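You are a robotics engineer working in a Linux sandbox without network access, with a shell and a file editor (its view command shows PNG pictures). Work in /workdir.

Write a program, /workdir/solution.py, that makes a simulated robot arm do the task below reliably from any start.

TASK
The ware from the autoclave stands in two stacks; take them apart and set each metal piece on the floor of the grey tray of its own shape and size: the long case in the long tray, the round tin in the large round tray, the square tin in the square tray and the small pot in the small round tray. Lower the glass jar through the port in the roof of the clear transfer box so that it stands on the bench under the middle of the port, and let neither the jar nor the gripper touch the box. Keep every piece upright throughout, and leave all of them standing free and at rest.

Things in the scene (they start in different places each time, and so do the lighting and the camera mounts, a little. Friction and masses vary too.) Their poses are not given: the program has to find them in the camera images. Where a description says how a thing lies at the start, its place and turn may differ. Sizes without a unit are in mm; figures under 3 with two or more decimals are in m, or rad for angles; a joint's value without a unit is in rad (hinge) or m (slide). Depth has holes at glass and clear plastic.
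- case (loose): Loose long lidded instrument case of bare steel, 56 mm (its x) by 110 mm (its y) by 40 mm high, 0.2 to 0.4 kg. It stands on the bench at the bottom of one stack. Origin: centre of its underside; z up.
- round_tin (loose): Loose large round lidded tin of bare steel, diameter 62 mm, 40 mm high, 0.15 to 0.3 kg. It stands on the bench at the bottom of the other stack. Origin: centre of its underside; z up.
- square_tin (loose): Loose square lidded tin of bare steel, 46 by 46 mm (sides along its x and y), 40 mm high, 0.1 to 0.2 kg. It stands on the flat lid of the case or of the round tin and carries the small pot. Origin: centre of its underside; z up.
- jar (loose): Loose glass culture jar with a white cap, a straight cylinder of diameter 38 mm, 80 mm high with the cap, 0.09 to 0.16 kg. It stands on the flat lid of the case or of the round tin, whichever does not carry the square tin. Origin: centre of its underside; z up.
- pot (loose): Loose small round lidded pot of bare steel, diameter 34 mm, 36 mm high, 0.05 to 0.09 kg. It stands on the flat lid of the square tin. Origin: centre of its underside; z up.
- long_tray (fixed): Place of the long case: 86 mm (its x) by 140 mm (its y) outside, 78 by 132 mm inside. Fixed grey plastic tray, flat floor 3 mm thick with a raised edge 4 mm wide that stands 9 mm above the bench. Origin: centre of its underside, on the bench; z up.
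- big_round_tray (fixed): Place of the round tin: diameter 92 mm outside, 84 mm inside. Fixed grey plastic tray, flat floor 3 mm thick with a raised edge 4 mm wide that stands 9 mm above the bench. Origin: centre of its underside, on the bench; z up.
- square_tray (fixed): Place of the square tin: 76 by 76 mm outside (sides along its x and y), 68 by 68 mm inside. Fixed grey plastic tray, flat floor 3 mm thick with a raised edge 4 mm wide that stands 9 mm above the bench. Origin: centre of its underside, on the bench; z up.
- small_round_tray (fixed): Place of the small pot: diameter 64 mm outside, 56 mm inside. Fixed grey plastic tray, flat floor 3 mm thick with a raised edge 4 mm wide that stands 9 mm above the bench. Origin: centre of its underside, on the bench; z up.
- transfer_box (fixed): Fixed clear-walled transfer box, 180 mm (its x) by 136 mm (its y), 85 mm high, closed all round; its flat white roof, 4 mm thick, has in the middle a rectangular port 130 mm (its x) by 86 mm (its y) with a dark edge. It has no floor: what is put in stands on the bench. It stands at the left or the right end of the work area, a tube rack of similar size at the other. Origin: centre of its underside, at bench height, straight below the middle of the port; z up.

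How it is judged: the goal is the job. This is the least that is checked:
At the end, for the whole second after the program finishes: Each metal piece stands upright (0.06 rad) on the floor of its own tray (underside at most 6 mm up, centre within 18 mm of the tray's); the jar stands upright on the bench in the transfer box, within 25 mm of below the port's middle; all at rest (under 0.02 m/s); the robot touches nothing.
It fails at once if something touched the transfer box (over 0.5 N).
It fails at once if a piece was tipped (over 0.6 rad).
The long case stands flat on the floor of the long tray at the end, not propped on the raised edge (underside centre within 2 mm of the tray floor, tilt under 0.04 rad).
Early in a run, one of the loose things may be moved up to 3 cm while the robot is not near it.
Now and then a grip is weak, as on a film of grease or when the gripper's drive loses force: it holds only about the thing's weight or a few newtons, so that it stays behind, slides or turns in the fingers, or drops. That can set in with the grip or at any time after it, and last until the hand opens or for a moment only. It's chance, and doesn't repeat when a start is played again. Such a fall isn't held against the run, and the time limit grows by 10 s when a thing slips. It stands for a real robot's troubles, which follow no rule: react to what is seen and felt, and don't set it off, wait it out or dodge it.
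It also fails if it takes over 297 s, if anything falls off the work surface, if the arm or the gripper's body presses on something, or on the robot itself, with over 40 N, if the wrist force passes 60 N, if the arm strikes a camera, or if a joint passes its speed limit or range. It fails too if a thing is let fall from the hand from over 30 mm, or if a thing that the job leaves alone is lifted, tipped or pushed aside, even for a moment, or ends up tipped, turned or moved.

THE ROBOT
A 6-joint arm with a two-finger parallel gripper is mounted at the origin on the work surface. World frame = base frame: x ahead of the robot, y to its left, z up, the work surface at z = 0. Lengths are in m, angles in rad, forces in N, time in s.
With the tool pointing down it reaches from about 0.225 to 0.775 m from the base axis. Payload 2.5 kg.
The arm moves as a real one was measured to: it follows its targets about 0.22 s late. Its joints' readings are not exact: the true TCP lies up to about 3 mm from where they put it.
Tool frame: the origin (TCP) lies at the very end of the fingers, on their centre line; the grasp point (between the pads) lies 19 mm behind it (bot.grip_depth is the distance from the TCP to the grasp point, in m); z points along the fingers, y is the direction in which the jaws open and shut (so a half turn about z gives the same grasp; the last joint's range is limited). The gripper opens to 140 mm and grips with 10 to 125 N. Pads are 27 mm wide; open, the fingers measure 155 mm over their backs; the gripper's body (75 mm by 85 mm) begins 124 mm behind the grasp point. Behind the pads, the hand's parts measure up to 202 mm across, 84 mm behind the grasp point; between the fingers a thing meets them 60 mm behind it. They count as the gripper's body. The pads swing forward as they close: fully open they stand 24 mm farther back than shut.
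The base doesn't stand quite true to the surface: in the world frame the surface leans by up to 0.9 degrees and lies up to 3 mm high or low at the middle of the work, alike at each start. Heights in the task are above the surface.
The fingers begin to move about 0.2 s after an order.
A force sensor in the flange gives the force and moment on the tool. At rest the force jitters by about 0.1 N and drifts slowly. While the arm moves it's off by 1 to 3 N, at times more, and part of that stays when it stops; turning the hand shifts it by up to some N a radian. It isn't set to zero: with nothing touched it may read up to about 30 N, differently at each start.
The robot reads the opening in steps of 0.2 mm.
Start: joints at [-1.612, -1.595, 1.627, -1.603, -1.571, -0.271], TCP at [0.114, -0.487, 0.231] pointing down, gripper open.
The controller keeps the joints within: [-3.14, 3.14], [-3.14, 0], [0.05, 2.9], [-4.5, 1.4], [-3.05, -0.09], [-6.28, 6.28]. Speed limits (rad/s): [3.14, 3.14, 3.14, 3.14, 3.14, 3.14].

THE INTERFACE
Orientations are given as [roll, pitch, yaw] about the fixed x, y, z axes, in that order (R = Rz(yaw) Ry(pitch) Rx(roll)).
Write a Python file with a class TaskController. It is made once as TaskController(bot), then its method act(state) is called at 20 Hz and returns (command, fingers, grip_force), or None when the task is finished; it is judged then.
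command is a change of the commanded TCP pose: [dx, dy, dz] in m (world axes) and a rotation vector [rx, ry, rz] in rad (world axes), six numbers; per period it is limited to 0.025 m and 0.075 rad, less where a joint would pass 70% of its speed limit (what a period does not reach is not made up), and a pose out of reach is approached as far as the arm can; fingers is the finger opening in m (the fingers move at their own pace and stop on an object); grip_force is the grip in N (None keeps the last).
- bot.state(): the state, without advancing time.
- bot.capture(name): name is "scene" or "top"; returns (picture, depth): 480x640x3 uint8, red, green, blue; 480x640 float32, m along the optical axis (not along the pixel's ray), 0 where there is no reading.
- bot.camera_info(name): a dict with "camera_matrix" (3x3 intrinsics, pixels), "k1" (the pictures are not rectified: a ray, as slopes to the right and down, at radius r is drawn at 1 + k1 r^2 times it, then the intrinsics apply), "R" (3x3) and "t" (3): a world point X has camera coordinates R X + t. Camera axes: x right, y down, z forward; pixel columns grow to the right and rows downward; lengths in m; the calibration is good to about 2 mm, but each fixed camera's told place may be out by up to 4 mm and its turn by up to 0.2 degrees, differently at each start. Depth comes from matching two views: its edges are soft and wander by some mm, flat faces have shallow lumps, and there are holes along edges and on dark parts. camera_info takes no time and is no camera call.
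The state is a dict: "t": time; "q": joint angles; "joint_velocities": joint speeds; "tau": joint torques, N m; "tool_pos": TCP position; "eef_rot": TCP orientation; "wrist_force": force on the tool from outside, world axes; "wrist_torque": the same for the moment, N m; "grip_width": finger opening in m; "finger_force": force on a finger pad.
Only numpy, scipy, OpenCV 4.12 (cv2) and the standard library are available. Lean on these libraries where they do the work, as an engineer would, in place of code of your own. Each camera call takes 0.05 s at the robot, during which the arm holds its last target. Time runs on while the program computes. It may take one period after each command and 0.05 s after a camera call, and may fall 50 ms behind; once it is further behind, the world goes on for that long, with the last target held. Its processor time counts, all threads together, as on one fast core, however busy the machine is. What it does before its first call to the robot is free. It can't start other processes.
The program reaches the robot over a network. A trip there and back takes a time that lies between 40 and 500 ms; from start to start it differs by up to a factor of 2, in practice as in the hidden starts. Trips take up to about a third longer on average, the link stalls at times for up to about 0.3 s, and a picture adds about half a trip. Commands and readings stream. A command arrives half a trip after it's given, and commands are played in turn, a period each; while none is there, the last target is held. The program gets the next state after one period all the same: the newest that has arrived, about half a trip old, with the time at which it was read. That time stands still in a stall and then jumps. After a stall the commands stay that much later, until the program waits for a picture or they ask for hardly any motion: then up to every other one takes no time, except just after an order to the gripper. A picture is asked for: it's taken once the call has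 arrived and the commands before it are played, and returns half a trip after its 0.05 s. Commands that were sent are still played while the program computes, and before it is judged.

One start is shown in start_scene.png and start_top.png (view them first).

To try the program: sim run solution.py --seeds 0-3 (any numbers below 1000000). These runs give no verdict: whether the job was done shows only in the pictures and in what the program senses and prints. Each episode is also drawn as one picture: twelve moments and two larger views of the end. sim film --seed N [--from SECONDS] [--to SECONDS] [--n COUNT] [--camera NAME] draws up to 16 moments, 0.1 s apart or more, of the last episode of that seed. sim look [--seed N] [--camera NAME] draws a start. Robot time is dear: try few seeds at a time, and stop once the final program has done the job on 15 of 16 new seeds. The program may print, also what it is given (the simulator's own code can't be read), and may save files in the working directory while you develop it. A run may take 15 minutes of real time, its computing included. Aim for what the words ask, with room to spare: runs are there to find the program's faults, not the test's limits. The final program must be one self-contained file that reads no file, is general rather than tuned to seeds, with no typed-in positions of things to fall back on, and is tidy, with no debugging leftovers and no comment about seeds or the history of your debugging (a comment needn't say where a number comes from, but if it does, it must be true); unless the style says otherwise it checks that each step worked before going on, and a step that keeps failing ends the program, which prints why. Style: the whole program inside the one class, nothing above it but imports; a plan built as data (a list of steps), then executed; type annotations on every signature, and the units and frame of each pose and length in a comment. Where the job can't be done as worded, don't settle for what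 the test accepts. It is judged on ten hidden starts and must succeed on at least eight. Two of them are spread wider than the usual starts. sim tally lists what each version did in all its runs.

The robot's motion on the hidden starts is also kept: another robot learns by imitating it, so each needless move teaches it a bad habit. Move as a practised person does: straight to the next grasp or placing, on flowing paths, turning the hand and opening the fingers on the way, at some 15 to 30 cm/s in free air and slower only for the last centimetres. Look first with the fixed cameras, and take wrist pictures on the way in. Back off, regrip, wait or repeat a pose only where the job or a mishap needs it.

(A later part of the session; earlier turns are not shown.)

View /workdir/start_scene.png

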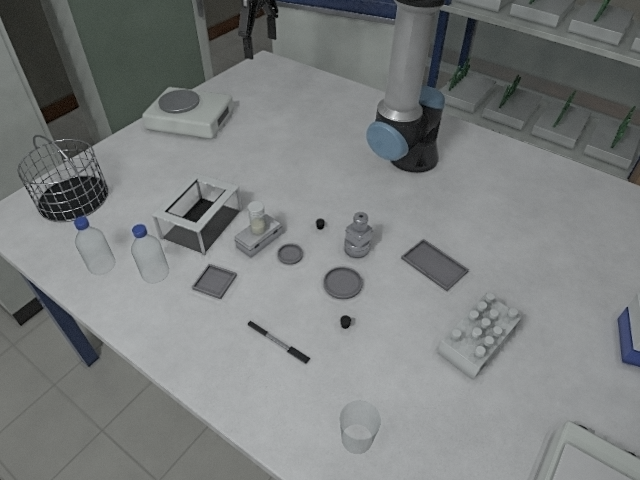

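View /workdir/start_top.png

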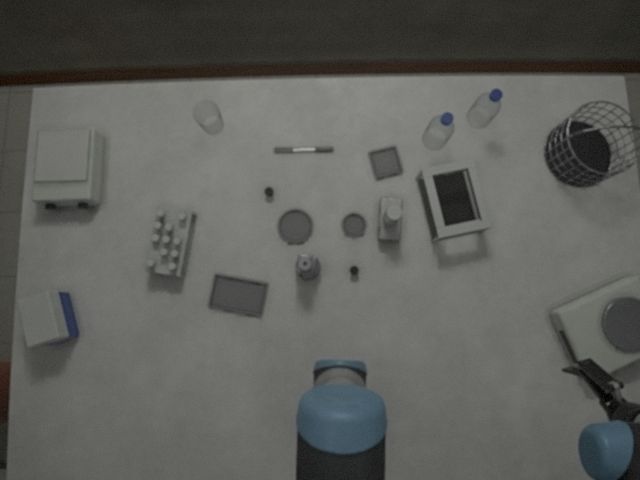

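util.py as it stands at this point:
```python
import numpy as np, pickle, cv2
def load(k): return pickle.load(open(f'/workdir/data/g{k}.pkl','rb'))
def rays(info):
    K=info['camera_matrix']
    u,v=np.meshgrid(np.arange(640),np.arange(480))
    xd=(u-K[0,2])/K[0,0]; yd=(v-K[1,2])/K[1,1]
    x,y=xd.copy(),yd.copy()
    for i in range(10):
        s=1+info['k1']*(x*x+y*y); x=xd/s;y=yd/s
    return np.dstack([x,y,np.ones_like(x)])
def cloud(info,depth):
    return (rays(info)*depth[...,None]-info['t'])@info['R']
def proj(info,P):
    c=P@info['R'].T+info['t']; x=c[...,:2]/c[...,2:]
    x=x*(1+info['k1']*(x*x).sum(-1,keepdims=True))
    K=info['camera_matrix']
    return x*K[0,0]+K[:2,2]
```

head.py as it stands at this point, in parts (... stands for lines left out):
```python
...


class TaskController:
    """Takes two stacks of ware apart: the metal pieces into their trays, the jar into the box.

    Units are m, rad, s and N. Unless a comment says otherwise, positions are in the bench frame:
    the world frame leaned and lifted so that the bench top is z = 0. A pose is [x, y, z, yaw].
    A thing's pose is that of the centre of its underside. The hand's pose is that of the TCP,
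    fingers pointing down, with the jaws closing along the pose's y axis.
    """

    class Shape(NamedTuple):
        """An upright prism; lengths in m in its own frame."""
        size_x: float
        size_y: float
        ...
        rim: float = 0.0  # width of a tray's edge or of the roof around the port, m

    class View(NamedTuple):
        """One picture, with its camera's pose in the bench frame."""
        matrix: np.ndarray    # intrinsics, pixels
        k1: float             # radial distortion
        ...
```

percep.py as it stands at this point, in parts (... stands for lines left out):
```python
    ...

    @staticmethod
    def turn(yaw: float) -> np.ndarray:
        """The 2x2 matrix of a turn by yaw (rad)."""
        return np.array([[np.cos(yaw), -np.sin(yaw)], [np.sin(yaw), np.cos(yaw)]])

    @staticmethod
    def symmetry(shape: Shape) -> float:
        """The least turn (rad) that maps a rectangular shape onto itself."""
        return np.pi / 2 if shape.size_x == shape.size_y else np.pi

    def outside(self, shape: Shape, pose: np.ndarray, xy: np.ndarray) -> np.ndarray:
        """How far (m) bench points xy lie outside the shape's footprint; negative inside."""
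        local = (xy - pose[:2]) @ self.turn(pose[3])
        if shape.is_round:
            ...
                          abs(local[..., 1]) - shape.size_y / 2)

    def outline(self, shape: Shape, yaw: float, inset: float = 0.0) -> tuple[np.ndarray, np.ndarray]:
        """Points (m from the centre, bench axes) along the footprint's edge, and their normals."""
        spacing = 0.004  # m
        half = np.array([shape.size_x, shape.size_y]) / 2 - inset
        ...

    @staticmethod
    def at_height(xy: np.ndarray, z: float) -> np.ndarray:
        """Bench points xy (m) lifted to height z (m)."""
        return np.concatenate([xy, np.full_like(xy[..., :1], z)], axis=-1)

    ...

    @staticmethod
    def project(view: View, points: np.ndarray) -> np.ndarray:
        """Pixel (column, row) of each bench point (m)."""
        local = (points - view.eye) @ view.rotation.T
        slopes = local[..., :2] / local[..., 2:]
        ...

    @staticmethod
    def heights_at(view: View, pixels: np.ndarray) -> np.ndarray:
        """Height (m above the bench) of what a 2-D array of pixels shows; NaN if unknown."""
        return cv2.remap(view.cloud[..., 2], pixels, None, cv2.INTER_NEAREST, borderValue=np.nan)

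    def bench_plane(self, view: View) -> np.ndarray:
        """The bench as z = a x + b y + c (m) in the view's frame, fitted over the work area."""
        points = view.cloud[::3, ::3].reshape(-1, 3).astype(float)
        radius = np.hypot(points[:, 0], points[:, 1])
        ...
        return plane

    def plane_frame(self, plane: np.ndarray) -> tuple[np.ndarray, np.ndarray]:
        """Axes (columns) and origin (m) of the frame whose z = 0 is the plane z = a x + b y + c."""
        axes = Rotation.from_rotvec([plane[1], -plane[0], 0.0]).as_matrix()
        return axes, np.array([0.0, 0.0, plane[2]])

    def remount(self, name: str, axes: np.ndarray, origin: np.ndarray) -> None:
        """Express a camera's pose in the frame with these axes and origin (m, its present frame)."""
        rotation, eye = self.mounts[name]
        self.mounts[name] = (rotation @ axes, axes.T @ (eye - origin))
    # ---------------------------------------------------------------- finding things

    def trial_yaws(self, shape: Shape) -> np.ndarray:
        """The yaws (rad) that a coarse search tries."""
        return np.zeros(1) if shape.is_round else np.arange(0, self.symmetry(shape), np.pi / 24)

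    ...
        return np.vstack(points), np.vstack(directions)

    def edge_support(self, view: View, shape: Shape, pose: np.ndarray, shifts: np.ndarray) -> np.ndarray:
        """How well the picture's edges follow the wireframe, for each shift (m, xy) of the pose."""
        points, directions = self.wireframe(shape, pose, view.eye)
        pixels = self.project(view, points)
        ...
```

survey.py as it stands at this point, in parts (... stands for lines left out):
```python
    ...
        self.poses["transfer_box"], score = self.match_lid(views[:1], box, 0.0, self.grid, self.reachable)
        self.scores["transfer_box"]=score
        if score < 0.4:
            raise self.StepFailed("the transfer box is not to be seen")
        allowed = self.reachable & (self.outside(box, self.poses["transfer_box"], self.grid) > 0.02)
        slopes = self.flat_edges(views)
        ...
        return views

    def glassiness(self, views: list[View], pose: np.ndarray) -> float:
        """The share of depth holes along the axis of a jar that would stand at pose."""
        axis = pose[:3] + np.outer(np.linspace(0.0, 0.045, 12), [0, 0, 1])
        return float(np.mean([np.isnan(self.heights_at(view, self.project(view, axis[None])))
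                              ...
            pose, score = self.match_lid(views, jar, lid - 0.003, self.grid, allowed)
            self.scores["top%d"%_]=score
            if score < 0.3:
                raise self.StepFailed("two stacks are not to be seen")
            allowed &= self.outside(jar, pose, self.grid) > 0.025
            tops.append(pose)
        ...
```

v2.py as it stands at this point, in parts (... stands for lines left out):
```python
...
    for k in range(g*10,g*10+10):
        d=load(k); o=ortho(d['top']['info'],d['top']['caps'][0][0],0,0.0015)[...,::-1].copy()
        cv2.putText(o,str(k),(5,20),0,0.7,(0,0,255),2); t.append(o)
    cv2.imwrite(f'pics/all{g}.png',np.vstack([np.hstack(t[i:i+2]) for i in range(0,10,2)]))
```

```bash
cd /workdir; rm head.py percep.py survey.py init_t.py; cat > solution.py <<'E'
from __future__ import annotations

import itertools
from collections import Counter, deque
from typing import Any, Iterator, NamedTuple

import cv2
import numpy as np
from scipy import ndimage, signal
from scipy.spatial import ConvexHull, KDTree
from scipy.spatial.transform import Rotation


class TaskController:
    """Takes two stacks of ware apart: the metal pieces into their trays, the jar into the box.

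    Units are m, rad, s and N. Unless a comment says otherwise, positions are in the bench frame:
    the world frame leaned and lifted so that the bench top is z = 0. A pose is [x, y, z, yaw].
    A thing's pose is that of the centre of its underside. The hand's pose is that of the TCP,
    fingers pointing down, with the jaws closing along the pose's y axis.

    Things are found roughly in depth, then placed exactly by fitting their outlines to the edges
    in the pictures. Steps are generators that yield one command per control period.
    """

    class Step(NamedTuple):
        """One entry of the plan: the name of a step method and the piece that it is for."""
        action: str
        piece: str = ""

    class Shape(NamedTuple):
        """An upright prism; lengths in m, in its own frame."""
        size_x: float
        size_y: float
        height: float
        is_round: bool = False
        rim: float = 0.0  # width of the roof around the port, m

    class View(NamedTuple):
        """One picture, with its camera's pose in the bench frame."""
        camera: str
        rotation: np.ndarray  # bench axes to camera axes
        eye: np.ndarray       # camera centre, m, bench frame
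        grey: np.ndarray      # log brightness
        gradient: np.ndarray  # of the log brightness, per pixel, along columns and rows
        depth: np.ndarray     # m along the optical axis; NaN in holes
        heights: np.ndarray   # m above the bench of what each pixel shows; NaN in holes

    class StepFailed(Exception):
        """A step did not have the result that it should have."""

    SHAPES = {
        "jar": Shape(0.038, 0.038, 0.080, True),
        "pot": Shape(0.034, 0.034, 0.036, True),
        "square_tin": Shape(0.046, 0.046, 0.040),
        "round_tin": Shape(0.062, 0.062, 0.040, True),
        "case": Shape(0.056, 0.110, 0.040),
        "long_tray": Shape(0.086, 0.140, 0.009),
        "big_round_tray": Shape(0.092, 0.092, 0.009, True),
        "square_tray": Shape(0.076, 0.076, 0.009),
        "small_round_tray": Shape(0.064, 0.064, 0.009, True),
        "transfer_box": Shape(0.180, 0.136, 0.085, rim=0.025),
    }
    PLACES = {"jar": "transfer_box", "pot": "small_round_tray", "square_tin": "square_tray",
              "round_tin": "big_round_tray", "case": "long_tray"}
    TRAYS = ("long_tray", "big_round_tray", "square_tray", "small_round_tray")
    TRAY_FLOOR = 0.003      # m above the bench
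    TRAY_EDGE = 0.004       # m wide
    STOPPER_HEIGHT = 0.024  # m, assumed for small dark things, which depth misses

    # Height of the fingertips above a piece's underside (m) and the force (N) that it is held with.
    GRIPS = {"jar": (0.044, 15.0), "pot": (0.013, 12.0), "square_tin": (0.015, 15.0),
             "round_tin": (0.015, 18.0), "case": (0.015, 20.0)}
    MAX_OPENING = 0.140     # m
    REACH = (0.225, 0.775)  # m from the base axis

    PERIOD = 0.05       # s
    FREE_SPEED = 0.28   # m/s
    RISE_SPEED = 0.18   # m/s, straight up or down between things
    TOUCH_SPEED = 0.04  # m/s, for the last stretch to a surface
    TURN_SPEED = 1.2    # rad/s
    BLEND_TIME = 0.55   # s over which a path's corners and changes of speed are rounded

    SEEN = 0.38          # least depth score of a piece that counts as seen
    EARLY = 15.0         # s; until then a piece is looked at again just before it is gripped
    TOUCH_FORCE = 4.0    # N upward: a piece has met a surface
    MAX_FAILURES = 4     # per piece

    def __init__(self, bot: Any) -> None:
        self.bot = bot
        self.state: dict[str, Any] = {}
        self.script = self.execute()
        self.plan = deque([self.Step("survey")])

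        xs, ys = np.arange(0.1, 0.87, 0.005), np.arange(-0.8, 0.8, 0.005)
        self.grid = np.stack(np.meshgrid(xs, ys, indexing="ij"), axis=-1)  # m, bench frame
        radius = np.linalg.norm(self.grid, axis=-1)
        self.work_area = (radius > self.REACH[0]) & (radius < self.REACH[1]) & (self.grid[..., 0] > 0.18)

        self.lenses: dict[str, tuple[np.ndarray, float]] = {}       # intrinsics and distortion
        self.rays: dict[str, np.ndarray] = {}                       # per pixel, camera frame, z = 1
        self.mounts: dict[str, tuple[np.ndarray, np.ndarray]] = {}  # rotation and eye, as in View
        self.bench_axes, self.bench_origin = np.eye(3), np.zeros(3)  # in the world frame, m

        self.poses: dict[str, np.ndarray] = {}  # of every thing that is not in the hand
        self.evidence: dict[str, list[TaskController.View]] = {}  # views of a piece where it is now
        self.fresh: set[str] = set()            # pieces seen in the latest look
        self.placed: set[str] = set()           # pieces let go at their places
        self.confirmed: set[str] = set()        # pieces seen to stand well at their places
        self.clutter = np.zeros((0, 3))         # top points of what is to be left alone, m

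        self.hand = np.zeros(4)                 # commanded pose of the hand
        self.hand_rotation = Rotation.identity()  # commanded orientation, world frame
        self.opening, self.force = self.MAX_OPENING, 15.0  # commanded, m and N
        self.held = ""                          # the piece in the hand
        self.held_pose = np.zeros(4)            # its pose in the frame of the hand's pose
        self.held_width = 0.0                   # m, the opening read when it was gripped

    def act(self, state: dict[str, Any]) -> tuple[np.ndarray, float, float] | None:
        """Give this period's command, or None once the plan has ended."""
        self.state = state
        return next(self.script, None)

    # ---------------------------------------------------------------- the plan

    def execute(self) -> Iterator[tuple]:
        """Work through the plan; after a failed step, find the piece again and start it anew."""
        failures: Counter[str] = Counter()
        while self.plan:
            step = self.plan.popleft()
            try:
                yield from getattr(self, step.action)(step.piece)
            except self.StepFailed as reason:
                print(f"{self.state['t']:.1f} s: {step.action} {step.piece} failed: {reason}")
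                failures[step.piece] += 1
                if failures[step.piece] > self.MAX_FAILURES:
                    print(f"Giving up: {step.action} {step.piece} keeps failing.")
                    return
                self.replan(step)
        print(f"{self.state['t']:.1f} s: every piece stands at its place.")

    def replan(self, failed: Step) -> None:
        """Put the steps that make up for a failed one at the head of the plan."""
        search, pick = self.Step("search", failed.piece), self.Step("pick", failed.piece)
        repair = {"pick": [search, failed], "place": [search, pick, failed]}.get(failed.action, [failed])
        self.plan.extendleft(reversed(repair))

    def build_plan(self) -> list[Step]:
        """Highest pieces first, so that the fingers have room; within a level, the shortest way."""
        orders = [(*tops, "square_tin", *bases) for tops in itertools.permutations(("jar", "pot"))
                  for bases in itertools.permutations(("case", "round_tin"))]
        lengths = []
        for order in orders:
            stops = [self.hand] + [self.poses[name] for piece in order for name in (piece, self.PLACES[piece])]
            lengths.append(np.linalg.norm(np.diff(stops, axis=0)[:, :2], axis=1).sum())
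        return self.transfer_steps(orders[int(np.argmin(lengths))])

    def transfer_steps(self, pieces: tuple[str, ...]) -> list[Step]:
        """The steps that bring these pieces to their places and then check the result."""
        steps = [self.Step(action, piece) for piece in pieces for action in ("pick", "place")]
        return steps + [self.Step("inspect")]

    # ---------------------------------------------------------------- the steps

    def survey(self, _piece: str) -> Iterator[tuple]:
        """Find everything with both cameras and lay out the plan."""
        views = self.calibrate()
        self.find_stacks(views)
        self.map_clutter(views)
        self.hand = np.array([*self.measured_position(), self.state["eef_rot"][2]])
        self.hand_rotation = Rotation.from_euler("xyz", self.state["eef_rot"])
        self.plan.extend(self.build_plan())
        yield self.command(self.hand)

    def pick(self, piece: str) -> Iterator[tuple]:
        """Go to a piece and grip it, with a look on the way in if it may have been moved."""
        grasp, opening, width = self.choose_grasp(piece)
        if piece not in self.fresh or self.state["t"] < self.EARLY:
            above = grasp.copy()
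            above[2] = self.poses[piece][2] + self.SHAPES[piece].height + 0.07
            yield from self.travel(above, opening)
            self.look(piece)
            if piece not in self.fresh:
                raise self.StepFailed("it is not to be seen where it was")
            grasp, opening, width = self.choose_grasp(piece)
        yield from self.travel(grasp, opening, slow=(0.015, 0.08))

        self.opening, self.force = width - 0.016, self.GRIPS[piece][1]
        yield from self.await_fingers(opening)
        self.held_width = self.state["grip_width"]
        if abs(self.held_width - width) > 0.006 or self.state["finger_force"] < 0.5:
            self.opening = opening
            yield from self.await_fingers(self.held_width)
            raise self.StepFailed(f"the fingers closed to {self.held_width * 1000:.0f} mm")
        pose = self.poses.pop(piece)
        along = (pose[:2] - self.hand[:2]) @ self.turn(self.hand[3])[:, 0]
        self.held, self.held_pose = piece, np.array([along, 0.0, pose[2] - self.hand[2], pose[3] - self.hand[3]])
        self.evidence[piece] = []
        self.placed.discard(piece)
        self.poses_before = pose

    def place(self, piece: str) -> Iterator[tuple]:
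        """Carry the held piece to its place, set it down and let go."""
        goal, opening = self.choose_release(piece)
        yield from self.travel(goal, self.opening, slow=(0.012, self.TOUCH_SPEED))
        upcoming = self.plan[0].piece
        view = self.capture(self.best_camera(upcoming) if upcoming else "top")
        yield from self.set_down()

        self.poses[piece], self.held = self.held_piece_pose(goal), ""
        self.opening = opening
        yield self.command(self.hand)
        self.fresh = set()
        self.track([view], upcoming, hidden=piece)
        self.placed.add(piece)
        yield from self.await_opening(self.held_width + 0.006)

    def search(self, piece: str) -> Iterator[tuple]:
        """Lift the hand clear and find a piece that was missed, left behind or dropped."""
        self.opening = max(self.opening, self.state["grip_width"])
        if self.hand[2] < 0.18:
            yield from self.travel(np.array([*self.hand[:2], 0.18, self.hand[3]]), self.opening)
        views = [self.capture(camera) for camera in ("scene", "top")]
        if not self.find_stray(views, piece):
            radius, bearing = np.linalg.norm(self.hand[:2]), np.arctan2(self.hand[1], self.hand[0])
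            aside = self.turn(bearing - np.copysign(0.6, bearing))[:, 0] * min(radius, 0.4)
            yield from self.travel(np.array([*aside, 0.25, self.hand[3]]), self.opening)
            views = [self.capture(camera) for camera in ("scene", "top")]
            if not self.find_stray(views, piece):
                raise self.StepFailed("it is nowhere to be seen upright")
        self.track(views, "", hidden=piece)
        self.fresh.add(piece)

    def inspect(self, _piece: str) -> Iterator[tuple]:
        """Lift the hand clear, and plan once more for any piece that is seen to stand badly."""
        yield from self.travel(np.array([*self.hand[:2], 0.17, self.hand[3]]), self.opening)
        views = []
        for camera in ("scene", "top"):
            views.append(self.capture(camera))
            self.fresh = set()
            self.track(views, "")
            if self.confirmed == set(self.PLACES):
                return
        amiss = tuple(piece for piece in self.PLACES if piece in self.fresh - self.confirmed)
        if amiss:
            print(f"{self.state['t']:.1f} s: not well placed: {', '.join(amiss)}")
            self.plan.extend(self.transfer_steps(amiss))
        else:
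            print("unseen", set(self.PLACES) - self.confirmed)

    # ---------------------------------------------------------------- choosing grasps

    def obstacles(self, without: str = "") -> np.ndarray:
        """Points (m) on top of everything that stands on the bench, save one named thing."""
        points = [self.clutter]
        for name, pose in self.poses.items():
            if name != without:
                shape = self.SHAPES[name]
                for inset in {0.0, shape.rim}:
                    edge = self.outline(shape, pose[3], inset)[0] + pose[:2]
                    points.append(self.at_height(edge, pose[2] + shape.height))
        return np.vstack(points)

    @staticmethod
    def setback(opening: float) -> float:
        """How far (m) the fingertips stand behind the TCP at an opening (m): they swing on links."""
        return 0.1 * (1 - np.sqrt(1 - (opening / 0.2 - 0.05) ** 2))

    def hand_gap(self, pose: np.ndarray, opening: float, points: np.ndarray) -> float:
        """The least gap (m) between the hand, at a pose and opening (m), and obstacle points."""
        local = abs((points[:, :2] - pose[:2]) @ self.turn(pose[3]))
        up = points[:, 2] - pose[2] - self.setback(opening)  # m above the fingertips
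        half_x = np.interp(up, [0.055, 0.075, 0.12, 0.135], [0.0135, 0.02, 0.02, 0.043])
        half_y = opening / 2 + np.interp(up, [0.035, 0.065, 0.11], [0.0075, 0.034, 0.045])
        return float(np.max([local[:, 0] - half_x, local[:, 1] - half_y, -up], axis=0).min(initial=1.0))

    @staticmethod
    def risk(gap: float) -> float:
        """The cost of passing a thing at a gap (m), in rad of extra turning that it is worth."""
        return float(np.exp((0.014 - gap) / 0.003))

    def reachable_yaws(self, yaw: float, step: float, xy: np.ndarray) -> list[float]:
        """Hand yaws (rad) that equal yaw up to multiples of step and suit the last joint at xy (m)."""
        first = self.hand[3] - np.pi + (yaw - self.hand[3]) % step
        bearing = np.arctan2(xy[1], xy[0])
        return [option for option in np.arange(first, self.hand[3] + np.pi, step) if abs(option - bearing) < 4.5]

    def choose_grasp(self, piece: str) -> tuple[np.ndarray, float, float]:
        """The hand pose, opening (m) and expected width (m) of the safest grasp with little turning."""
        shape, pose = self.SHAPES[piece], self.poses[piece]
        points = self.obstacles(without=piece)
        points = points[(np.linalg.norm(points[:, :2] - pose[:2], axis=1) < 0.16) & (points[:, 2] > pose[2] + 0.01)]
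        if shape.is_round:
            sides = [(yaw, shape.size_x) for yaw in self.reachable_yaws(self.hand[3], np.pi / 12, pose)]
        else:
            sides = [(yaw, width) for turn, width in ((np.pi / 2, shape.size_x), (0.0, shape.size_y))
                     for yaw in self.reachable_yaws(pose[3] + turn, np.pi, pose)]
        options = []
        for (yaw, width), room, lift in itertools.product(sides, (0.02, 0.015, 0.011), (0.0, 0.011)):
            opening = min(width + 2 * room, self.MAX_OPENING)
            height = pose[2] + self.GRIPS[piece][0] + lift - self.setback(width)
            grasp = np.array([*pose[:2], height, yaw])
            cost = (abs(yaw - self.hand[3]) + 200 * lift + 60 * (width - shape.size_x)
                    + self.risk((opening - width) / 2) + self.risk(self.hand_gap(grasp, opening, points))
                    + self.best_release(piece, grasp, pose - grasp, width)[0])
            options.append((cost, grasp, opening, width))
        return options[int(np.argmin([option[0] for option in options]))][1:]

    def best_release(self, piece: str, hand: np.ndarray, offset: np.ndarray,
                     width: float) -> tuple[float, np.ndarray, float]:
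        """The cost, hand pose and opening (m) of the best way to set a piece down at its place.

        The hand comes from the pose hand; offset is the piece's pose less the hand's.
        """
        shape, name = self.SHAPES[piece], self.PLACES[piece]
        place = self.poses[name]
        if piece == "jar":
            floor, yaws = 0.0, self.reachable_yaws(place[3] + np.pi / 2, np.pi, place)
        elif shape.is_round:
            floor, yaws = self.TRAY_FLOOR, self.reachable_yaws(hand[3], np.pi / 6, place)
        else:
            floor, yaws = self.TRAY_FLOOR, self.reachable_yaws(place[3] - offset[3], self.symmetry(shape), place)
        if self.near_place[0] != piece:
            points = self.obstacles(without=piece)
            self.near_place = (piece, points[(np.linalg.norm(points[:, :2] - place[:2], axis=1) < 0.16) & (points[:, 2] > 0.012)])
        opening = min(width + 0.016, self.MAX_OPENING)
        goals = [np.array([*place[:2], floor - offset[2], yaw]) for yaw in yaws]
        costs = [abs(goal[3] - hand[3]) + self.risk(self.hand_gap(goal, opening, self.near_place[1])) for goal in goals]
        return min(costs), goals[int(np.argmin(costs))], opening

    near_place = ("", None)

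    def choose_release(self, piece: str) -> tuple[np.ndarray, float]:
        self.near_place = ("", None)
        return self.best_release(piece, self.hand, self.held_pose, self.held_width)[1:]

    def held_piece_pose(self, hand: np.ndarray) -> np.ndarray:
        """The pose of the held piece when the hand is at the pose hand."""
        return hand + [*self.turn(hand[3]) @ self.held_pose[:2], *self.held_pose[2:]]

    # ---------------------------------------------------------------- moving

    def measured_position(self) -> np.ndarray:
        """Where the joints put the TCP (m, bench frame)."""
        return self.bench_axes.T @ (np.asarray(self.state["tool_pos"]) - self.bench_origin)

    def command(self, pose: np.ndarray) -> tuple[np.ndarray, float, float]:
        """The command (world axes) that takes the hand to a pose, with the finger order."""
        rotation = Rotation.from_matrix(self.bench_axes) * Rotation.from_euler("xyz", [np.pi, 0.0, pose[3]])
        change = np.r_[self.bench_axes @ (pose - self.hand)[:3], (rotation * self.hand_rotation.inv()).as_rotvec()]
        self.hand, self.hand_rotation = pose.copy(), rotation
        return change, self.opening, self.force

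    def route(self, goal: np.ndarray, opening: float) -> np.ndarray:
        """Hand poses from above where it is to above goal: the taut line over all on the way."""
        length = np.linalg.norm((goal - self.hand)[:2])
        if length < 0.008 and abs(goal[3] - self.hand[3]) < 0.1:
            return np.array([self.hand, [*goal[:2], max(goal[2], min(self.hand[2], goal[2] + 0.05)), goal[3]]]) if goal[2] < self.hand[2] else np.array([self.hand, goal])
        share = np.linspace(0, 1, int(length / 0.01) + 3)
        poses = self.hand + np.outer(share, goal - self.hand)
        radius = np.linalg.norm(poses[:, :2], axis=1)
        poses[:, :2] *= np.maximum(1, min(0.32, radius[0], radius[-1]) / radius)[:, None]

        reach, hang = max(opening, self.opening) / 2 + 0.01, 0.03  # m around and below the TCP
        if self.held:  # it may slide down until it hangs by its top
            shape = self.SHAPES[self.held]
            reach = np.hypot(shape.size_x, 0 if shape.is_round else shape.size_y) / 2 + 0.01
            hang = shape.height + 0.015
        points = self.obstacles()
        points = points[KDTree(poses[:, :2]).query(points[:, :2], distance_upper_bound=0.2)[0] < 0.2]
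        distance = np.linalg.norm(poses[:, None, :2] - points[:, :2], axis=-1) - reach
        needed = np.select([distance < 0.03, distance < 0.07], [points[:, 2] + hang, points[:, 2] - 0.015])
        lowest = needed.max(axis=1, initial=hang + 0.01)
        lowest[[0, -1]] = np.maximum(lowest[[0, -1]], [self.hand[2], goal[2]])
        corners = ConvexHull(np.vstack([np.c_[share, lowest], [[0, -1], [1, -1]]])).vertices
        corners = np.sort(corners[corners < len(share)])
        poses[:, 2] = np.interp(share, share[corners], lowest[corners])
        return poses

    def travel(self, goal: np.ndarray, opening: float, slow: tuple[float, float] = (0.0, 1.0)) -> Iterator[tuple]:
        """Move up, over and down to goal in one blended path, setting the opening (m) on the way.

        slow is the length (m) and the speed (m/s) of the last stretch down.
        """
        over = self.route(goal, opening)
        last = goal + [0, 0, min(slow[0], over[-1, 2] - goal[2]), 0]
        corners = np.vstack([self.hand, over, last, goal])
        legs = np.diff(corners, axis=0)
        speeds = np.r_[self.RISE_SPEED, np.full(len(over) - 1, self.FREE_SPEED), self.RISE_SPEED, slow[1]]
        times = np.r_[0, np.cumsum(np.maximum(np.linalg.norm(legs[:, :3], axis=1) / speeds,
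                                              abs(legs[:, 3]) / self.TURN_SPEED))]
        window = signal.windows.hann(round(self.BLEND_TIME / self.PERIOD) + 2)[1:-1]
        clock = np.arange(-self.BLEND_TIME / 2, times[-1] + self.BLEND_TIME / 2 + self.PERIOD, self.PERIOD)
        path = np.column_stack([np.interp(clock, times, column) for column in corners.T])
        path = ndimage.convolve1d(path, window / window.sum(), axis=0, mode="nearest")

        self.recent_force = deque(maxlen=8)
        for index, (time, pose) in enumerate(zip(clock, path)):
            if time >= times[1]:
                self.opening = opening
            if self.held and self.state["grip_width"] < self.held_width - 0.008:
                yield from self.brake(path[max(index - 1, 0):])
                self.held = ""
                raise self.StepFailed("it slipped from the fingers")
            if self.measured_position()[2] > goal[2] + 0.008 or time < times[-3]:
                self.free_force = self.state["wrist_force"][2]
            yield self.command(pose)

    def brake(self, path: np.ndarray) -> Iterator[tuple]:
        """Come smoothly to rest along the rest of a path of hand poses."""
        for progress in np.cumsum(np.linspace(0.85, 0.0, 7)):
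            yield self.command(np.array([np.interp(progress, np.arange(len(path)), column) for column in path.T]))

    def set_down(self) -> Iterator[tuple]:
        """Lower the held piece the last few mm, until the surface is felt to bear it."""
        for _ in range(3):
            for _ in range(30):
                yield self.command(self.hand)
                if self.state["wrist_force"][2] - self.free_force > self.TOUCH_FORCE:
                    return
                if abs(self.measured_position()[2] - self.hand[2]) < 0.0004:
                    break
            for _ in range(3):
                yield self.command(self.hand - [0, 0, 0.0007, 0])
        print("no touch")

    def await_fingers(self, start: float) -> Iterator[tuple]:
        """Hold still until the fingers have left the opening start (m) and come to rest."""
        widths: dict[float, float] = {}
        for _ in range(60):
            yield self.command(self.hand)
            widths[self.state["t"]] = self.state["grip_width"]
            recent = list(widths.values())[-3:]
            if len(recent) == 3 and np.ptp(recent) < 0.0005 and abs(recent[-1] - start) > 0.004:
                return

    def await_opening(self, width: float) -> Iterator[tuple]:
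        """Hold still until the fingers are open wider than width (m)."""
        for _ in range(60):
            if self.state["grip_width"] > width:
                return
            yield self.command(self.hand)
        raise self.StepFailed("the fingers did not open")

    # ---------------------------------------------------------------- geometry

    @staticmethod
    def turn(yaw: float) -> np.ndarray:
        """The 2x2 matrix of a turn by yaw (rad)."""
        return np.array([[np.cos(yaw), -np.sin(yaw)], [np.sin(yaw), np.cos(yaw)]])

    @staticmethod
    def symmetry(shape: Shape) -> float:
        """The least turn (rad) that maps a rectangular shape onto itself."""
        return np.pi / 2 if shape.size_x == shape.size_y else np.pi

    @staticmethod
    def at_height(xy: np.ndarray, z: float) -> np.ndarray:
        """Bench points xy (m) lifted to height z (m)."""
        return np.concatenate([xy, np.full_like(xy[..., :1], z)], axis=-1)

    @staticmethod
    def patch(centre: np.ndarray, half: float, cell: float) -> np.ndarray:
        """A square grid of bench points, cell (m) apart, out to half (m) on each side of centre."""
        count = round(half / cell)
        steps = np.arange(-count, count + 1) * cell
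        return np.stack(np.meshgrid(centre[0] + steps, centre[1] + steps, indexing="ij"), axis=-1)

    def outside(self, shape: Shape, pose: np.ndarray, xy: np.ndarray) -> np.ndarray:
        """How far (m) bench points xy lie outside the shape's footprint; negative inside."""
        local = (xy - pose[:2]) @ self.turn(pose[3])
        if shape.is_round:
            return np.hypot(local[..., 0], local[..., 1]) - shape.size_x / 2
        return np.maximum(abs(local[..., 0]) - shape.size_x / 2, abs(local[..., 1]) - shape.size_y / 2)

    def outline(self, shape: Shape, yaw: float, inset: float = 0.0) -> tuple[np.ndarray, np.ndarray]:
        """Points (m from the centre, bench axes) along the footprint's edge, and their normals."""
        spacing = 0.004  # m
        half = np.array([shape.size_x, shape.size_y]) / 2 - inset
        if shape.is_round:
            angles = np.linspace(0, 2 * np.pi, int(2 * np.pi * half[0] / spacing), endpoint=False)
            normals = np.c_[np.cos(angles), np.sin(angles)]
            return normals * half[0], normals
        points, normals = [], []
        for normal in np.array([[1, 0], [0, 1], [-1, 0], [0, -1]]):
            along = normal[::-1]
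            length = abs(along @ half) - spacing
            steps = np.linspace(-length, length, int(2 * length / spacing) + 1)
            points.append(normal * half + np.outer(steps, along))
            normals.append(np.tile(normal, (len(steps), 1)))
        return np.vstack(points) @ self.turn(yaw).T, np.vstack(normals) @ self.turn(yaw).T

    # ---------------------------------------------------------------- cameras

    def capture(self, camera: str) -> View:
        """Take a picture and prepare it for the searches."""
        picture, depth = self.bot.capture(camera)
        grey = np.log(cv2.cvtColor(picture.astype(np.float32), cv2.COLOR_RGB2GRAY) + 10)
        gradient = cv2.merge([cv2.Sobel(grey, -1, 1, 0, scale=1 / 8), cv2.Sobel(grey, -1, 0, 1, scale=1 / 8)])
        depth = np.where(depth > 0, depth, np.float32(np.nan))
        return self.mounted(self.View(camera, *self.mounts[camera], grey, gradient, depth, depth))

    def mounted(self, view: View) -> View:
        """The view, with its pose and heights made to follow its camera's present mount."""
        rotation, eye = self.mounts[view.camera]
        heights = view.depth * cv2.transform(self.rays[view.camera], rotation[:, 2][None]) + np.float32(eye[2])
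        return view._replace(rotation=rotation, eye=eye, heights=heights)

    def cloud(self, view: View, pixels: Any) -> np.ndarray:
        """The bench points (m) that the pixels picked by a mask or slice show."""
        local = self.rays[view.camera][pixels] * view.depth[pixels][..., None]
        return local.reshape(-1, 3) @ view.rotation + view.eye

    def project(self, view: View, points: np.ndarray) -> np.ndarray:
        """Pixel (column, row) of each bench point (m)."""
        matrix, k1 = self.lenses[view.camera]
        local = (points - view.eye) @ view.rotation.T
        slopes = local[..., :2] / local[..., 2:]
        slopes *= 1 + k1 * (slopes[..., :1] ** 2 + slopes[..., 1:] ** 2)
        return (slopes * np.diag(matrix)[:2] + matrix[:2, 2]).astype(np.float32)

    @staticmethod
    def heights_at(view: View, pixels: np.ndarray) -> np.ndarray:
        """Height (m above the bench) of what a 2-D array of pixels shows; NaN if unknown."""
        return cv2.remap(view.heights, pixels, None, cv2.INTER_NEAREST, borderValue=np.nan)

    def best_camera(self, piece: str) -> str:
        """The scene camera, which is the sharper one, unless the arm hides the piece from it."""
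        sight = np.linspace(self.poses[piece][:3] + [0, 0, 0.02], self.mounts["scene"][1], 60)
        wrist = np.linspace(self.hand[:3] + [0, 0, 0.08], self.hand[:3] + [0, 0, 0.42], 15)
        return "scene" if KDTree(wrist).query(sight)[0].min() > 0.085 else "top"

    def bench_plane(self, view: View) -> np.ndarray:
        """The bench as z = a x + b y + c (m) in the view's frame, fitted over the work area."""
        points = self.cloud(view, np.s_[::4, ::4])
        radius = np.hypot(points[:, 0], points[:, 1])
        points = points[(radius > self.REACH[0]) & (radius < self.REACH[1]) & (points[:, 0] > 0.15)]
        design, plane = np.c_[points[:, :2], np.ones(len(points))], np.zeros(3)
        for band in (0.025, 0.010, 0.006, 0.006):  # m
            near = abs(design @ plane - points[:, 2]) < band
            plane = np.linalg.lstsq(design[near], points[near, 2], rcond=None)[0]
        return plane

    @staticmethod
    def plane_frame(plane: np.ndarray) -> tuple[np.ndarray, np.ndarray]:
        """Axes (columns) and origin (m) of the frame whose z = 0 is the plane z = a x + b y + c."""
        return Rotation.from_rotvec([plane[1], -plane[0], 0.0]).as_matrix(), np.array([0.0, 0.0, plane[2]])

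    def remount(self, view: View, axes: np.ndarray, origin: np.ndarray) -> View:
        """Express a camera's pose in the frame with these axes and origin (m, its present frame)."""
        self.mounts[view.camera] = (view.rotation @ axes, axes.T @ (view.eye - origin))
        return self.mounted(view)

    def calibrate(self) -> list[View]:
        """Take both pictures, and make the cameras agree on the bench and on the fixtures on it."""
        views, planes = [], []
        for camera in ("top", "scene"):
            info = self.bot.camera_info(camera)
            matrix, rotation = np.asarray(info["camera_matrix"], float), np.asarray(info["R"], float)
            slopes = cv2.initInverseRectificationMap(matrix, np.array([info["k1"], 0, 0, 0]), np.eye(3),
                                                     np.eye(3), (640, 480), cv2.CV_32F)
            self.lenses[camera] = (matrix, float(info["k1"]))
            self.rays[camera] = cv2.merge([*slopes, np.ones_like(slopes[0])])
            self.mounts[camera] = (rotation, -rotation.T @ info["t"])
            view = self.capture(camera)
            planes.append(self.bench_plane(view))
            views.append(self.remount(view, *self.plane_frame(planes[-1])))
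        self.bench_axes, self.bench_origin = self.plane_frame(np.mean(planes, axis=0))

        self.find_fixtures(views)
        seen = np.array([[self.fit_edges([view], tray, self.poses[tray])[:2] for tray in self.TRAYS]
                         for view in views])
        self.seen = seen
        errors = np.median(seen - seen.mean(axis=0), axis=1)
        views = [self.remount(view, np.eye(3), np.array([*error, 0.0])) for view, error in zip(views, errors)]
        for name in (*self.TRAYS, "transfer_box"):
            self.poses[name] = self.fit_edges(views, name, self.poses[name])
        return views

    # ---------------------------------------------------------------- matching shapes

    def trial_yaws(self, shape: Shape) -> np.ndarray:
        """The yaws (rad) that a coarse search tries."""
        return np.zeros(1) if shape.is_round else np.arange(0, self.symmetry(shape) - 1e-6, np.pi / 20)

    def match_lid(self, views: list[View], name: str, base: float,
                  grid: np.ndarray, allowed: np.ndarray) -> tuple[np.ndarray, float]:
        """Find, in depth, the top face of a thing whose underside is at height base (m).

        The search covers the allowed cells of grid (bench points, m). The score is up to 1 for a
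        face in full view with free space around it, and near 0 for a hidden or absent one.
        """
        shape = self.SHAPES[name]
        top = base + shape.height
        solid = np.zeros(grid.shape[:2], np.float32)
        for view in views:
            above = self.heights_at(view, self.project(view, self.at_height(grid, top))) - top
            solid += ((abs(above) < 0.009).astype(np.float32) - (above < -0.012)) / len(views)
        around = self.patch(np.zeros(2), np.hypot(shape.size_x, shape.size_y) / 2 + 0.017,
                            grid[1, 0, 0] - grid[0, 0, 0])
        best = (np.zeros(4), -np.inf)
        for yaw in self.trial_yaws(shape):
            distance = self.outside(shape, np.array([0, 0, 0, yaw]), around)
            face = (distance < 0) & (distance > -(shape.rim or np.inf))
            ring = ~face & (distance < 0.012) & (distance > -shape.rim - 0.012)
            kernel = (face / face.sum() - ring / ring.sum()) / 2
            score = np.where(allowed, cv2.filter2D(solid, -1, kernel.astype(np.float32)), -np.inf)
            cell = np.unravel_index(score.argmax(), score.shape)
            if score[cell] > best[1]:
                best = (np.array([*grid[cell], base, yaw]), float(score[cell]))
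        return best

    def match_near(self, views: list[View], piece: str, around: np.ndarray, radius: float) -> tuple[np.ndarray, float]:
        """Match a piece within radius (m) of the point around (m), and standing at its height."""
        grid = self.patch(around, radius + self.SHAPES[piece].size_y / 2 + 0.02, 0.0025)
        return self.match_lid(views, piece, around[2], grid, np.linalg.norm(grid - around[:2], axis=-1) <= radius)

    def tray_scores(self, views: list[View]) -> dict[str, np.ndarray]:
        """For each tray, trial yaw and grid cell: how well a flat outline, dark inside, fits there."""
        slopes = np.zeros(self.grid.shape, np.float32)
        for view in views:
            pixels = self.project(view, self.at_height(self.grid, 0.005))
            grey = cv2.remap(cv2.GaussianBlur(view.grey, (0, 0), 0.8), pixels, None, cv2.INTER_LINEAR)
            slope = np.dstack(np.gradient(grey))
            flat = cv2.medianBlur((self.heights_at(view, pixels) < 0.016).astype(np.uint8), 3)
            slopes += slope * (flat / (np.linalg.norm(slope, axis=-1) + 0.08) / len(views))[..., None]
        slopes, cell, scores = cv2.split(slopes), self.grid[1, 0, 0] - self.grid[0, 0, 0], {}
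        for tray in self.TRAYS:
            shape, maps = self.SHAPES[tray], []
            half = int(np.hypot(shape.size_x, shape.size_y) / 2 / cell) + 1
            for yaw in self.trial_yaws(shape):
                points, normals = self.outline(shape, yaw)
                kernel = np.zeros((2 * half + 1, 2 * half + 1, 2), np.float32)
                np.add.at(kernel, tuple(np.rint(points / cell).astype(int).T + half), normals / len(points))
                maps.append(sum(cv2.filter2D(slopes[i], -1, kernel[..., i]) for i in range(2)))
            scores[tray] = np.array(maps)
        return scores

    def wireframe(self, name: str, pose: np.ndarray, eye: np.ndarray) -> tuple[np.ndarray, np.ndarray]:
        """Points (m) and directions along the edges of a thing that a camera at eye (m) makes out."""
        shape = self.SHAPES[name]
        top, to_eye = pose[2] + shape.height, eye[:2] - pose[:2]
        edge, normals = self.outline(shape, pose[3])
        facing = np.sum(normals * (to_eye - edge), axis=1) > 0
        foot = (edge[facing], normals[facing], pose[2])
        if name in self.TRAYS:
            loops = [(edge[~facing], normals[~facing], top), foot]
        elif shape.rim:
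            loops = [(edge, normals, top), (*self.outline(shape, pose[3], shape.rim), top)]
        else:
            loops = [(edge, normals, top)] + ([] if name == "jar" else [foot])
        points = [self.at_height(xy + pose[:2], z) for xy, _, z in loops]
        directions = [self.at_height(normal[:, ::-1] * [-1.0, 1.0], 0.0) for _, normal, _ in loops]
        if name in self.PLACES:
            if shape.is_round:
                side = to_eye[::-1] * [-1, 1] / np.linalg.norm(to_eye) * shape.size_x / 2
                uprights = np.array([side, -side])
            else:
                signs = np.array([[1, 1], [1, -1], [-1, 1], [-1, -1]])
                corners = signs * [shape.size_x, shape.size_y] / 2 @ self.turn(pose[3]).T
                uprights = corners[np.argsort(corners @ to_eye)[1:]]
            slant = np.linalg.norm(to_eye) / np.linalg.norm(eye - pose[:3])
            for z in np.linspace(pose[2], top, int(shape.height * slant / 0.004) + 2)[1:-1]:
                points.append(self.at_height(uprights + pose[:2], z))
                directions.append(np.tile([0.0, 0.0, 1.0], (len(uprights), 1)))
        return np.vstack(points), np.vstack(directions)

    def edge_support(self, view: View, name: str, pose: np.ndarray, shifts: np.ndarray) -> np.ndarray:
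        """How well the picture's edges follow the wireframe, for each shift (m, xy) of the pose."""
        points, directions = self.wireframe(name, pose, view.eye)
        pixels = self.project(view, points)
        in_sight = ~(self.heights_at(view, pixels[None])[0] > points[:, 2] + 0.025)
        step = 0.002  # m
        along = self.project(view, points + step * directions) - pixels
        along /= np.linalg.norm(along, axis=1, keepdims=True) + 1e-9
        centre = points.mean(axis=0)
        per_metre = (self.project(view, centre + step * np.eye(3)[:2]) - self.project(view, centre)) / step
        moved = pixels + (shifts @ per_metre).astype(np.float32)[:, None]
        slope = cv2.remap(view.gradient, moved, None, cv2.INTER_LINEAR)
        outward = slope[..., 1] * along[:, 0] - slope[..., 0] * along[:, 1]
        across = outward if name in self.TRAYS else abs(outward)  # a tray is darker than the bench
        lengthwise = abs(slope[..., 0] * along[:, 0] + slope[..., 1] * along[:, 1])
        return np.sqrt(np.maximum(across - lengthwise, 0)) @ in_sight.astype(np.float32) / len(points)

    def fit_edges(self, views: list[View], name: str, pose: np.ndarray) -> np.ndarray:
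        """Refine a coarse pose on the edges in the pictures."""
        doubt = np.pi / 4 if name == "square_tin" else 0.18  # rad; depth rounds a small square off
        for half, cell, turn_range, turn_step in ((0.009, 0.0015, doubt, 0.06), (0.002, 0.0005, 0.036, 0.012)):
            shifts = self.patch(np.zeros(2), half, cell).reshape(-1, 2)
            count = 0 if self.SHAPES[name].is_round else round(turn_range / turn_step)
            turns = np.arange(-count, count + 1) * turn_step
            support = np.array([sum(self.edge_support(view, name, pose + [0, 0, 0, turn], shifts) for view in views)
                                for turn in turns])
            best_turn, best_shift = np.unravel_index(support.argmax(), support.shape)
            pose = pose + [*shifts[best_shift], 0.0, turns[best_turn]]
        return pose

    # ---------------------------------------------------------------- finding things

    def find_fixtures(self, views: list[View]) -> None:
        """Find the transfer box and the trays to within a few mm, the surest tray first."""
        box, score = self.match_lid(views[:1], "transfer_box", 0.0, self.grid, self.work_area)
        if score < 0.4:
            raise self.StepFailed("the transfer box is not to be seen")
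        self.poses["transfer_box"] = box
        free = self.work_area & (self.outside(self.SHAPES["transfer_box"], box, self.grid) > 0.02)
        scores = self.tray_scores(views)
        self.scores = {}
        while scores:
            peaks = {tray: (maps * free).max() for tray, maps in scores.items()}
            tray = max(peaks, key=peaks.get)
            self.scores[tray] = peaks[tray]
            if peaks[tray] < 0.2:
                raise self.StepFailed(f"the {tray} is not to be seen")
            maps = scores.pop(tray) * free
            turn, row, column = np.unravel_index(maps.argmax(), maps.shape)
            self.poses[tray] = np.array([*self.grid[row, column], 0.0, self.trial_yaws(self.SHAPES[tray])[turn]])
            free &= self.outside(self.SHAPES[tray], self.poses[tray], self.grid) > 0.02

    def glassiness(self, views: list[View], pose: np.ndarray) -> float:
        """The share of depth holes along the axis of a jar that would stand at pose."""
        axis = pose[:3] + np.outer(np.linspace(0.0, 0.045, 12), [0, 0, 1])
        return float(np.mean([np.isnan(self.heights_at(view, self.project(view, axis[None]))) for view in views]))

    def find_stacks(self, views: list[View]) -> None:
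        """Find the two stacks by their tops, which are about equally high, then what they stand on."""
        level = self.SHAPES["case"].height  # m, of each of the three lidded tins
        free, tops = self.work_area.copy(), []
        for _ in range(2):
            pose, score = self.match_lid(views, "jar", level - 0.003, self.grid, free)
            if score < 0.25:
                raise self.StepFailed("two stacks are not to be seen")
            free &= self.outside(self.SHAPES["jar"], pose, self.grid) > 0.025
            tops.append(pose)
        if self.glassiness(views, tops[0]) < self.glassiness(views, tops[1]):
            tops.reverse()
        jar, pot = tops[0][:2], tops[1][:2]
        case_scores = [self.match_near(views, "case", np.array([*xy, 0.0]), 0.04)[1] for xy in (jar, pot)]
        case, round_tin = (jar, pot) if case_scores[0] > case_scores[1] else (pot, jar)
        for piece, xy, base in (("jar", jar, level), ("pot", pot, 2 * level), ("square_tin", pot, level),
                                ("case", case, 0.0), ("round_tin", round_tin, 0.0)):
            pose, _ = self.match_near(views, piece, np.array([*xy, base]), 0.04 if piece == "case" else 0.025)
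            self.poses[piece], self.evidence[piece] = self.fit_edges(views, piece, pose), list(views)
        self.fresh = set(self.PLACES)

    def map_clutter(self, views: list[View]) -> None:
        """Note the tops of all other things: from depth, and from darkness for the small dark ones."""
        top = views[0]
        arm = cv2.dilate((top.heights > 0.2).astype(np.uint8), np.ones((11, 11), np.uint8)) > 0
        raised = cv2.medianBlur((top.heights > 0.014).astype(np.uint8), 3) > 0
        points = self.cloud(top, raised & ~arm & (top.heights > 0.014))
        for name in (*self.PLACES, "transfer_box"):
            points = points[self.outside(self.SHAPES[name], self.poses[name], points[:, :2]) > 0.016]

        dark, hidden = [], []
        for view in views:
            pixels = self.project(view, self.at_height(self.grid, self.STOPPER_HEIGHT * 0.7))
            grey = cv2.remap(view.grey, pixels, None, cv2.INTER_LINEAR)
            hidden.append(self.heights_at(view, pixels) > 0.032)
            dark.append((grey < np.median(grey[self.work_area]) - 0.9) & ~hidden[-1])
        spots = self.grid[(dark[0] & (dark[1] | hidden[1])) | (dark[1] & hidden[0])]
        for name in (*self.PLACES, "transfer_box"):
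            spots = spots[self.outside(self.SHAPES[name], self.poses[name], spots) > 0.004]
        rims = (spots[:, None] + self.patch(np.zeros(2), 0.003, 0.003).reshape(-1, 2)[::2]).reshape(-1, 2)
        points = np.vstack([points, self.at_height(rims, self.STOPPER_HEIGHT)])
        radius = np.linalg.norm(points[:, :2], axis=1)
        self.clutter = points[(radius > 0.18) & (radius < 0.95) & (points[:, 0] > 0)]

    def look(self, piece: str) -> None:
        """Bring the pieces' poses up to date, with the second camera too if the first misses piece."""
        first = self.best_camera(piece) if self.hand[2] < 0.1 else "scene"
        views = [self.capture(first)]
        self.fresh = set()
        self.track(views, piece)
        if piece not in self.fresh:
            views = [self.capture("top" if first == "scene" else "scene")]
            self.track(views, piece)

    def track(self, views: list[View], wanted: str, hidden: str = "") -> None:
        """Update the poses from new views: exactly for wanted, else only if moved or just placed."""
        for piece in self.PLACES:
            if piece == hidden or piece in self.confirmed or piece not in self.poses:
                continue
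            old = self.poses[piece]
            matches = [self.match_near([view], piece, old[:3], 0.04) for view in views]
            pose, score = matches[int(np.argmax([match[1] for match in matches]))]
            self.note(piece, "coarse", views, old, pose, score)
            if score < self.SEEN:
                continue
            if piece == wanted or piece in self.placed or np.linalg.norm((pose - old)[:2]) > 0.012:
                pose = self.fit_edges(views, piece, pose)
                self.note(piece, "fine", views, old, pose, score)
                if np.linalg.norm((pose - old)[:2]) > 0.005:
                    self.evidence[piece] = []
                self.evidence[piece] = self.evidence[piece][-2:] + views
                if len(self.evidence[piece]) > len(views):
                    pose = self.fit_edges(self.evidence[piece], piece, pose)
                self.poses[piece] = pose
            self.fresh.add(piece)
            if piece in self.placed and self.stands_well(piece):
                self.confirmed.add(piece)

    def note(self, *args) -> None:
        pass

    def stands_well(self, piece: str) -> bool:
        """Whether a piece is, with room to spare, inside its tray's edge or under the port."""
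        pose, place = self.poses[piece], self.PLACES[piece]
        if piece == "jar":
            return bool(np.linalg.norm((pose - self.poses[place])[:2]) < 0.018)
        edge = self.outline(self.SHAPES[piece], pose[3])[0] + pose[:2]
        return bool(self.outside(self.SHAPES[place], self.poses[place], edge).max() < -self.TRAY_EDGE - 0.001)

    def find_stray(self, views: list[View], piece: str) -> bool:
        """Look for a piece all over the work area, on the bench and on the others' lids."""
        others = {name: pose for name, pose in self.poses.items() if name in self.PLACES and name != piece}
        tops = {name: pose[2] + self.SHAPES[name].height for name, pose in others.items()}
        inside = {name: self.outside(self.SHAPES[name], pose, self.grid) < 0.005 for name, pose in others.items()}
        free = self.work_area & ~np.any(list(inside.values()), axis=0)
        floors = [(0.0, free)] + [(tops[name], inside[name]) for name in others]
        matches = [self.match_lid([view], piece, base, self.grid, allowed) for base, allowed in floors for view in views]
        pose, score = matches[int(np.argmax([match[1] for match in matches]))]
        self.note(piece, "stray", views, pose, pose, score)
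        if score < self.SEEN:
            return False
        self.poses[piece], self.evidence[piece] = self.fit_edges(views, piece, pose), list(views)
        return True
E
cat > t1.py <<'E'
from util import *
import time,sys
cv2.setNumThreads(1)
from solution import TaskController
class Bot:
    def __init__(s,d): s.d=d
    def camera_info(s,n): return s.d[n]['info']
    def capture(s,n): return s.d[n]['caps'][0]
np.set_printoptions(suppress=True,linewidth=220,precision=1)
def crop(c,v,im,names,pad=40,sc=4):
    ctr=c.poses[names[0]][:3]+[0,0,0.03]
    u=c.project(v,ctr).astype(int); im=cv2.copyMakeBorder(im,199,199,199,199,0)
    a=cv2.resize(np.clip(im[u[1]+199-pad:u[1]+199+pad,u[0]+199-pad:u[0]+199+pad,::-1]*1.4,0,255).astype(np.uint8),None,fx=sc,fy=sc,interpolation=cv2.INTER_CUBIC)
    for n in names:
        p,_=c.wireframe(n,c.poses[n],v.eye)
        for q in (c.project(v,p)-u+pad+0.5)*sc-0.5: cv2.circle(a,tuple(np.rint(q).astype(int).tolist()),1,(0,0,255) if n!='square_tin' else (0,200,0),-1)
    return a
if __name__=='__main__':
  tiles=[]
  for k in range(20):
    d=load(k); c=TaskController(Bot(d)); t=time.process_time()
    c.act(d['state']); t1=time.process_time(); views=c.evidence['jar']
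    dd=(c.seen[0]-c.seen[1])*1000
    print(k,'cpu %.2f'%(t1-t),{a[:5]:round(float(b),2) for a,b in c.scores.items()},'tray diff',(dd-np.median(dd,0)).ravel())
    s=''
    for n in c.PLACES:
        s+=' '+n[:3]
        for v in views:
            p,sc=c.match_near([v],n,c.poses[n][:3],0.04); a=c.fit_edges([v],n,p)-c.poses[n]
            s+=' %.2f/%.0f'%(sc,np.hypot(*a[:2])*1000)
    print('  ',s)
    im=np.clip(d['top']['caps'][0][0][...,::-1]*1.4,0,255).astype(np.uint8); im=cv2.resize(im,None,fx=1.5,fy=1.5)
    for p in c.obstacles():
        q=(c.project(views[0],p)*1.5).astype(int); cv2.circle(im,tuple(q.tolist()),0,(0,0,255) if p[2]!=c.STOPPER_HEIGHT else (0,255,0),-1)
    tiles.append(im[130:520,130:830])
  for g in range(2): cv2.imwrite(f'pics/all{g}.png',np.vstack([np.hstack(tiles[g*10+i:g*10+i+2]) for i in range(0,10,2)]))
E
export OMP_NUM_THREADS=1 OPENBLAS_NUM_THREADS=1; python3 t1.py
```

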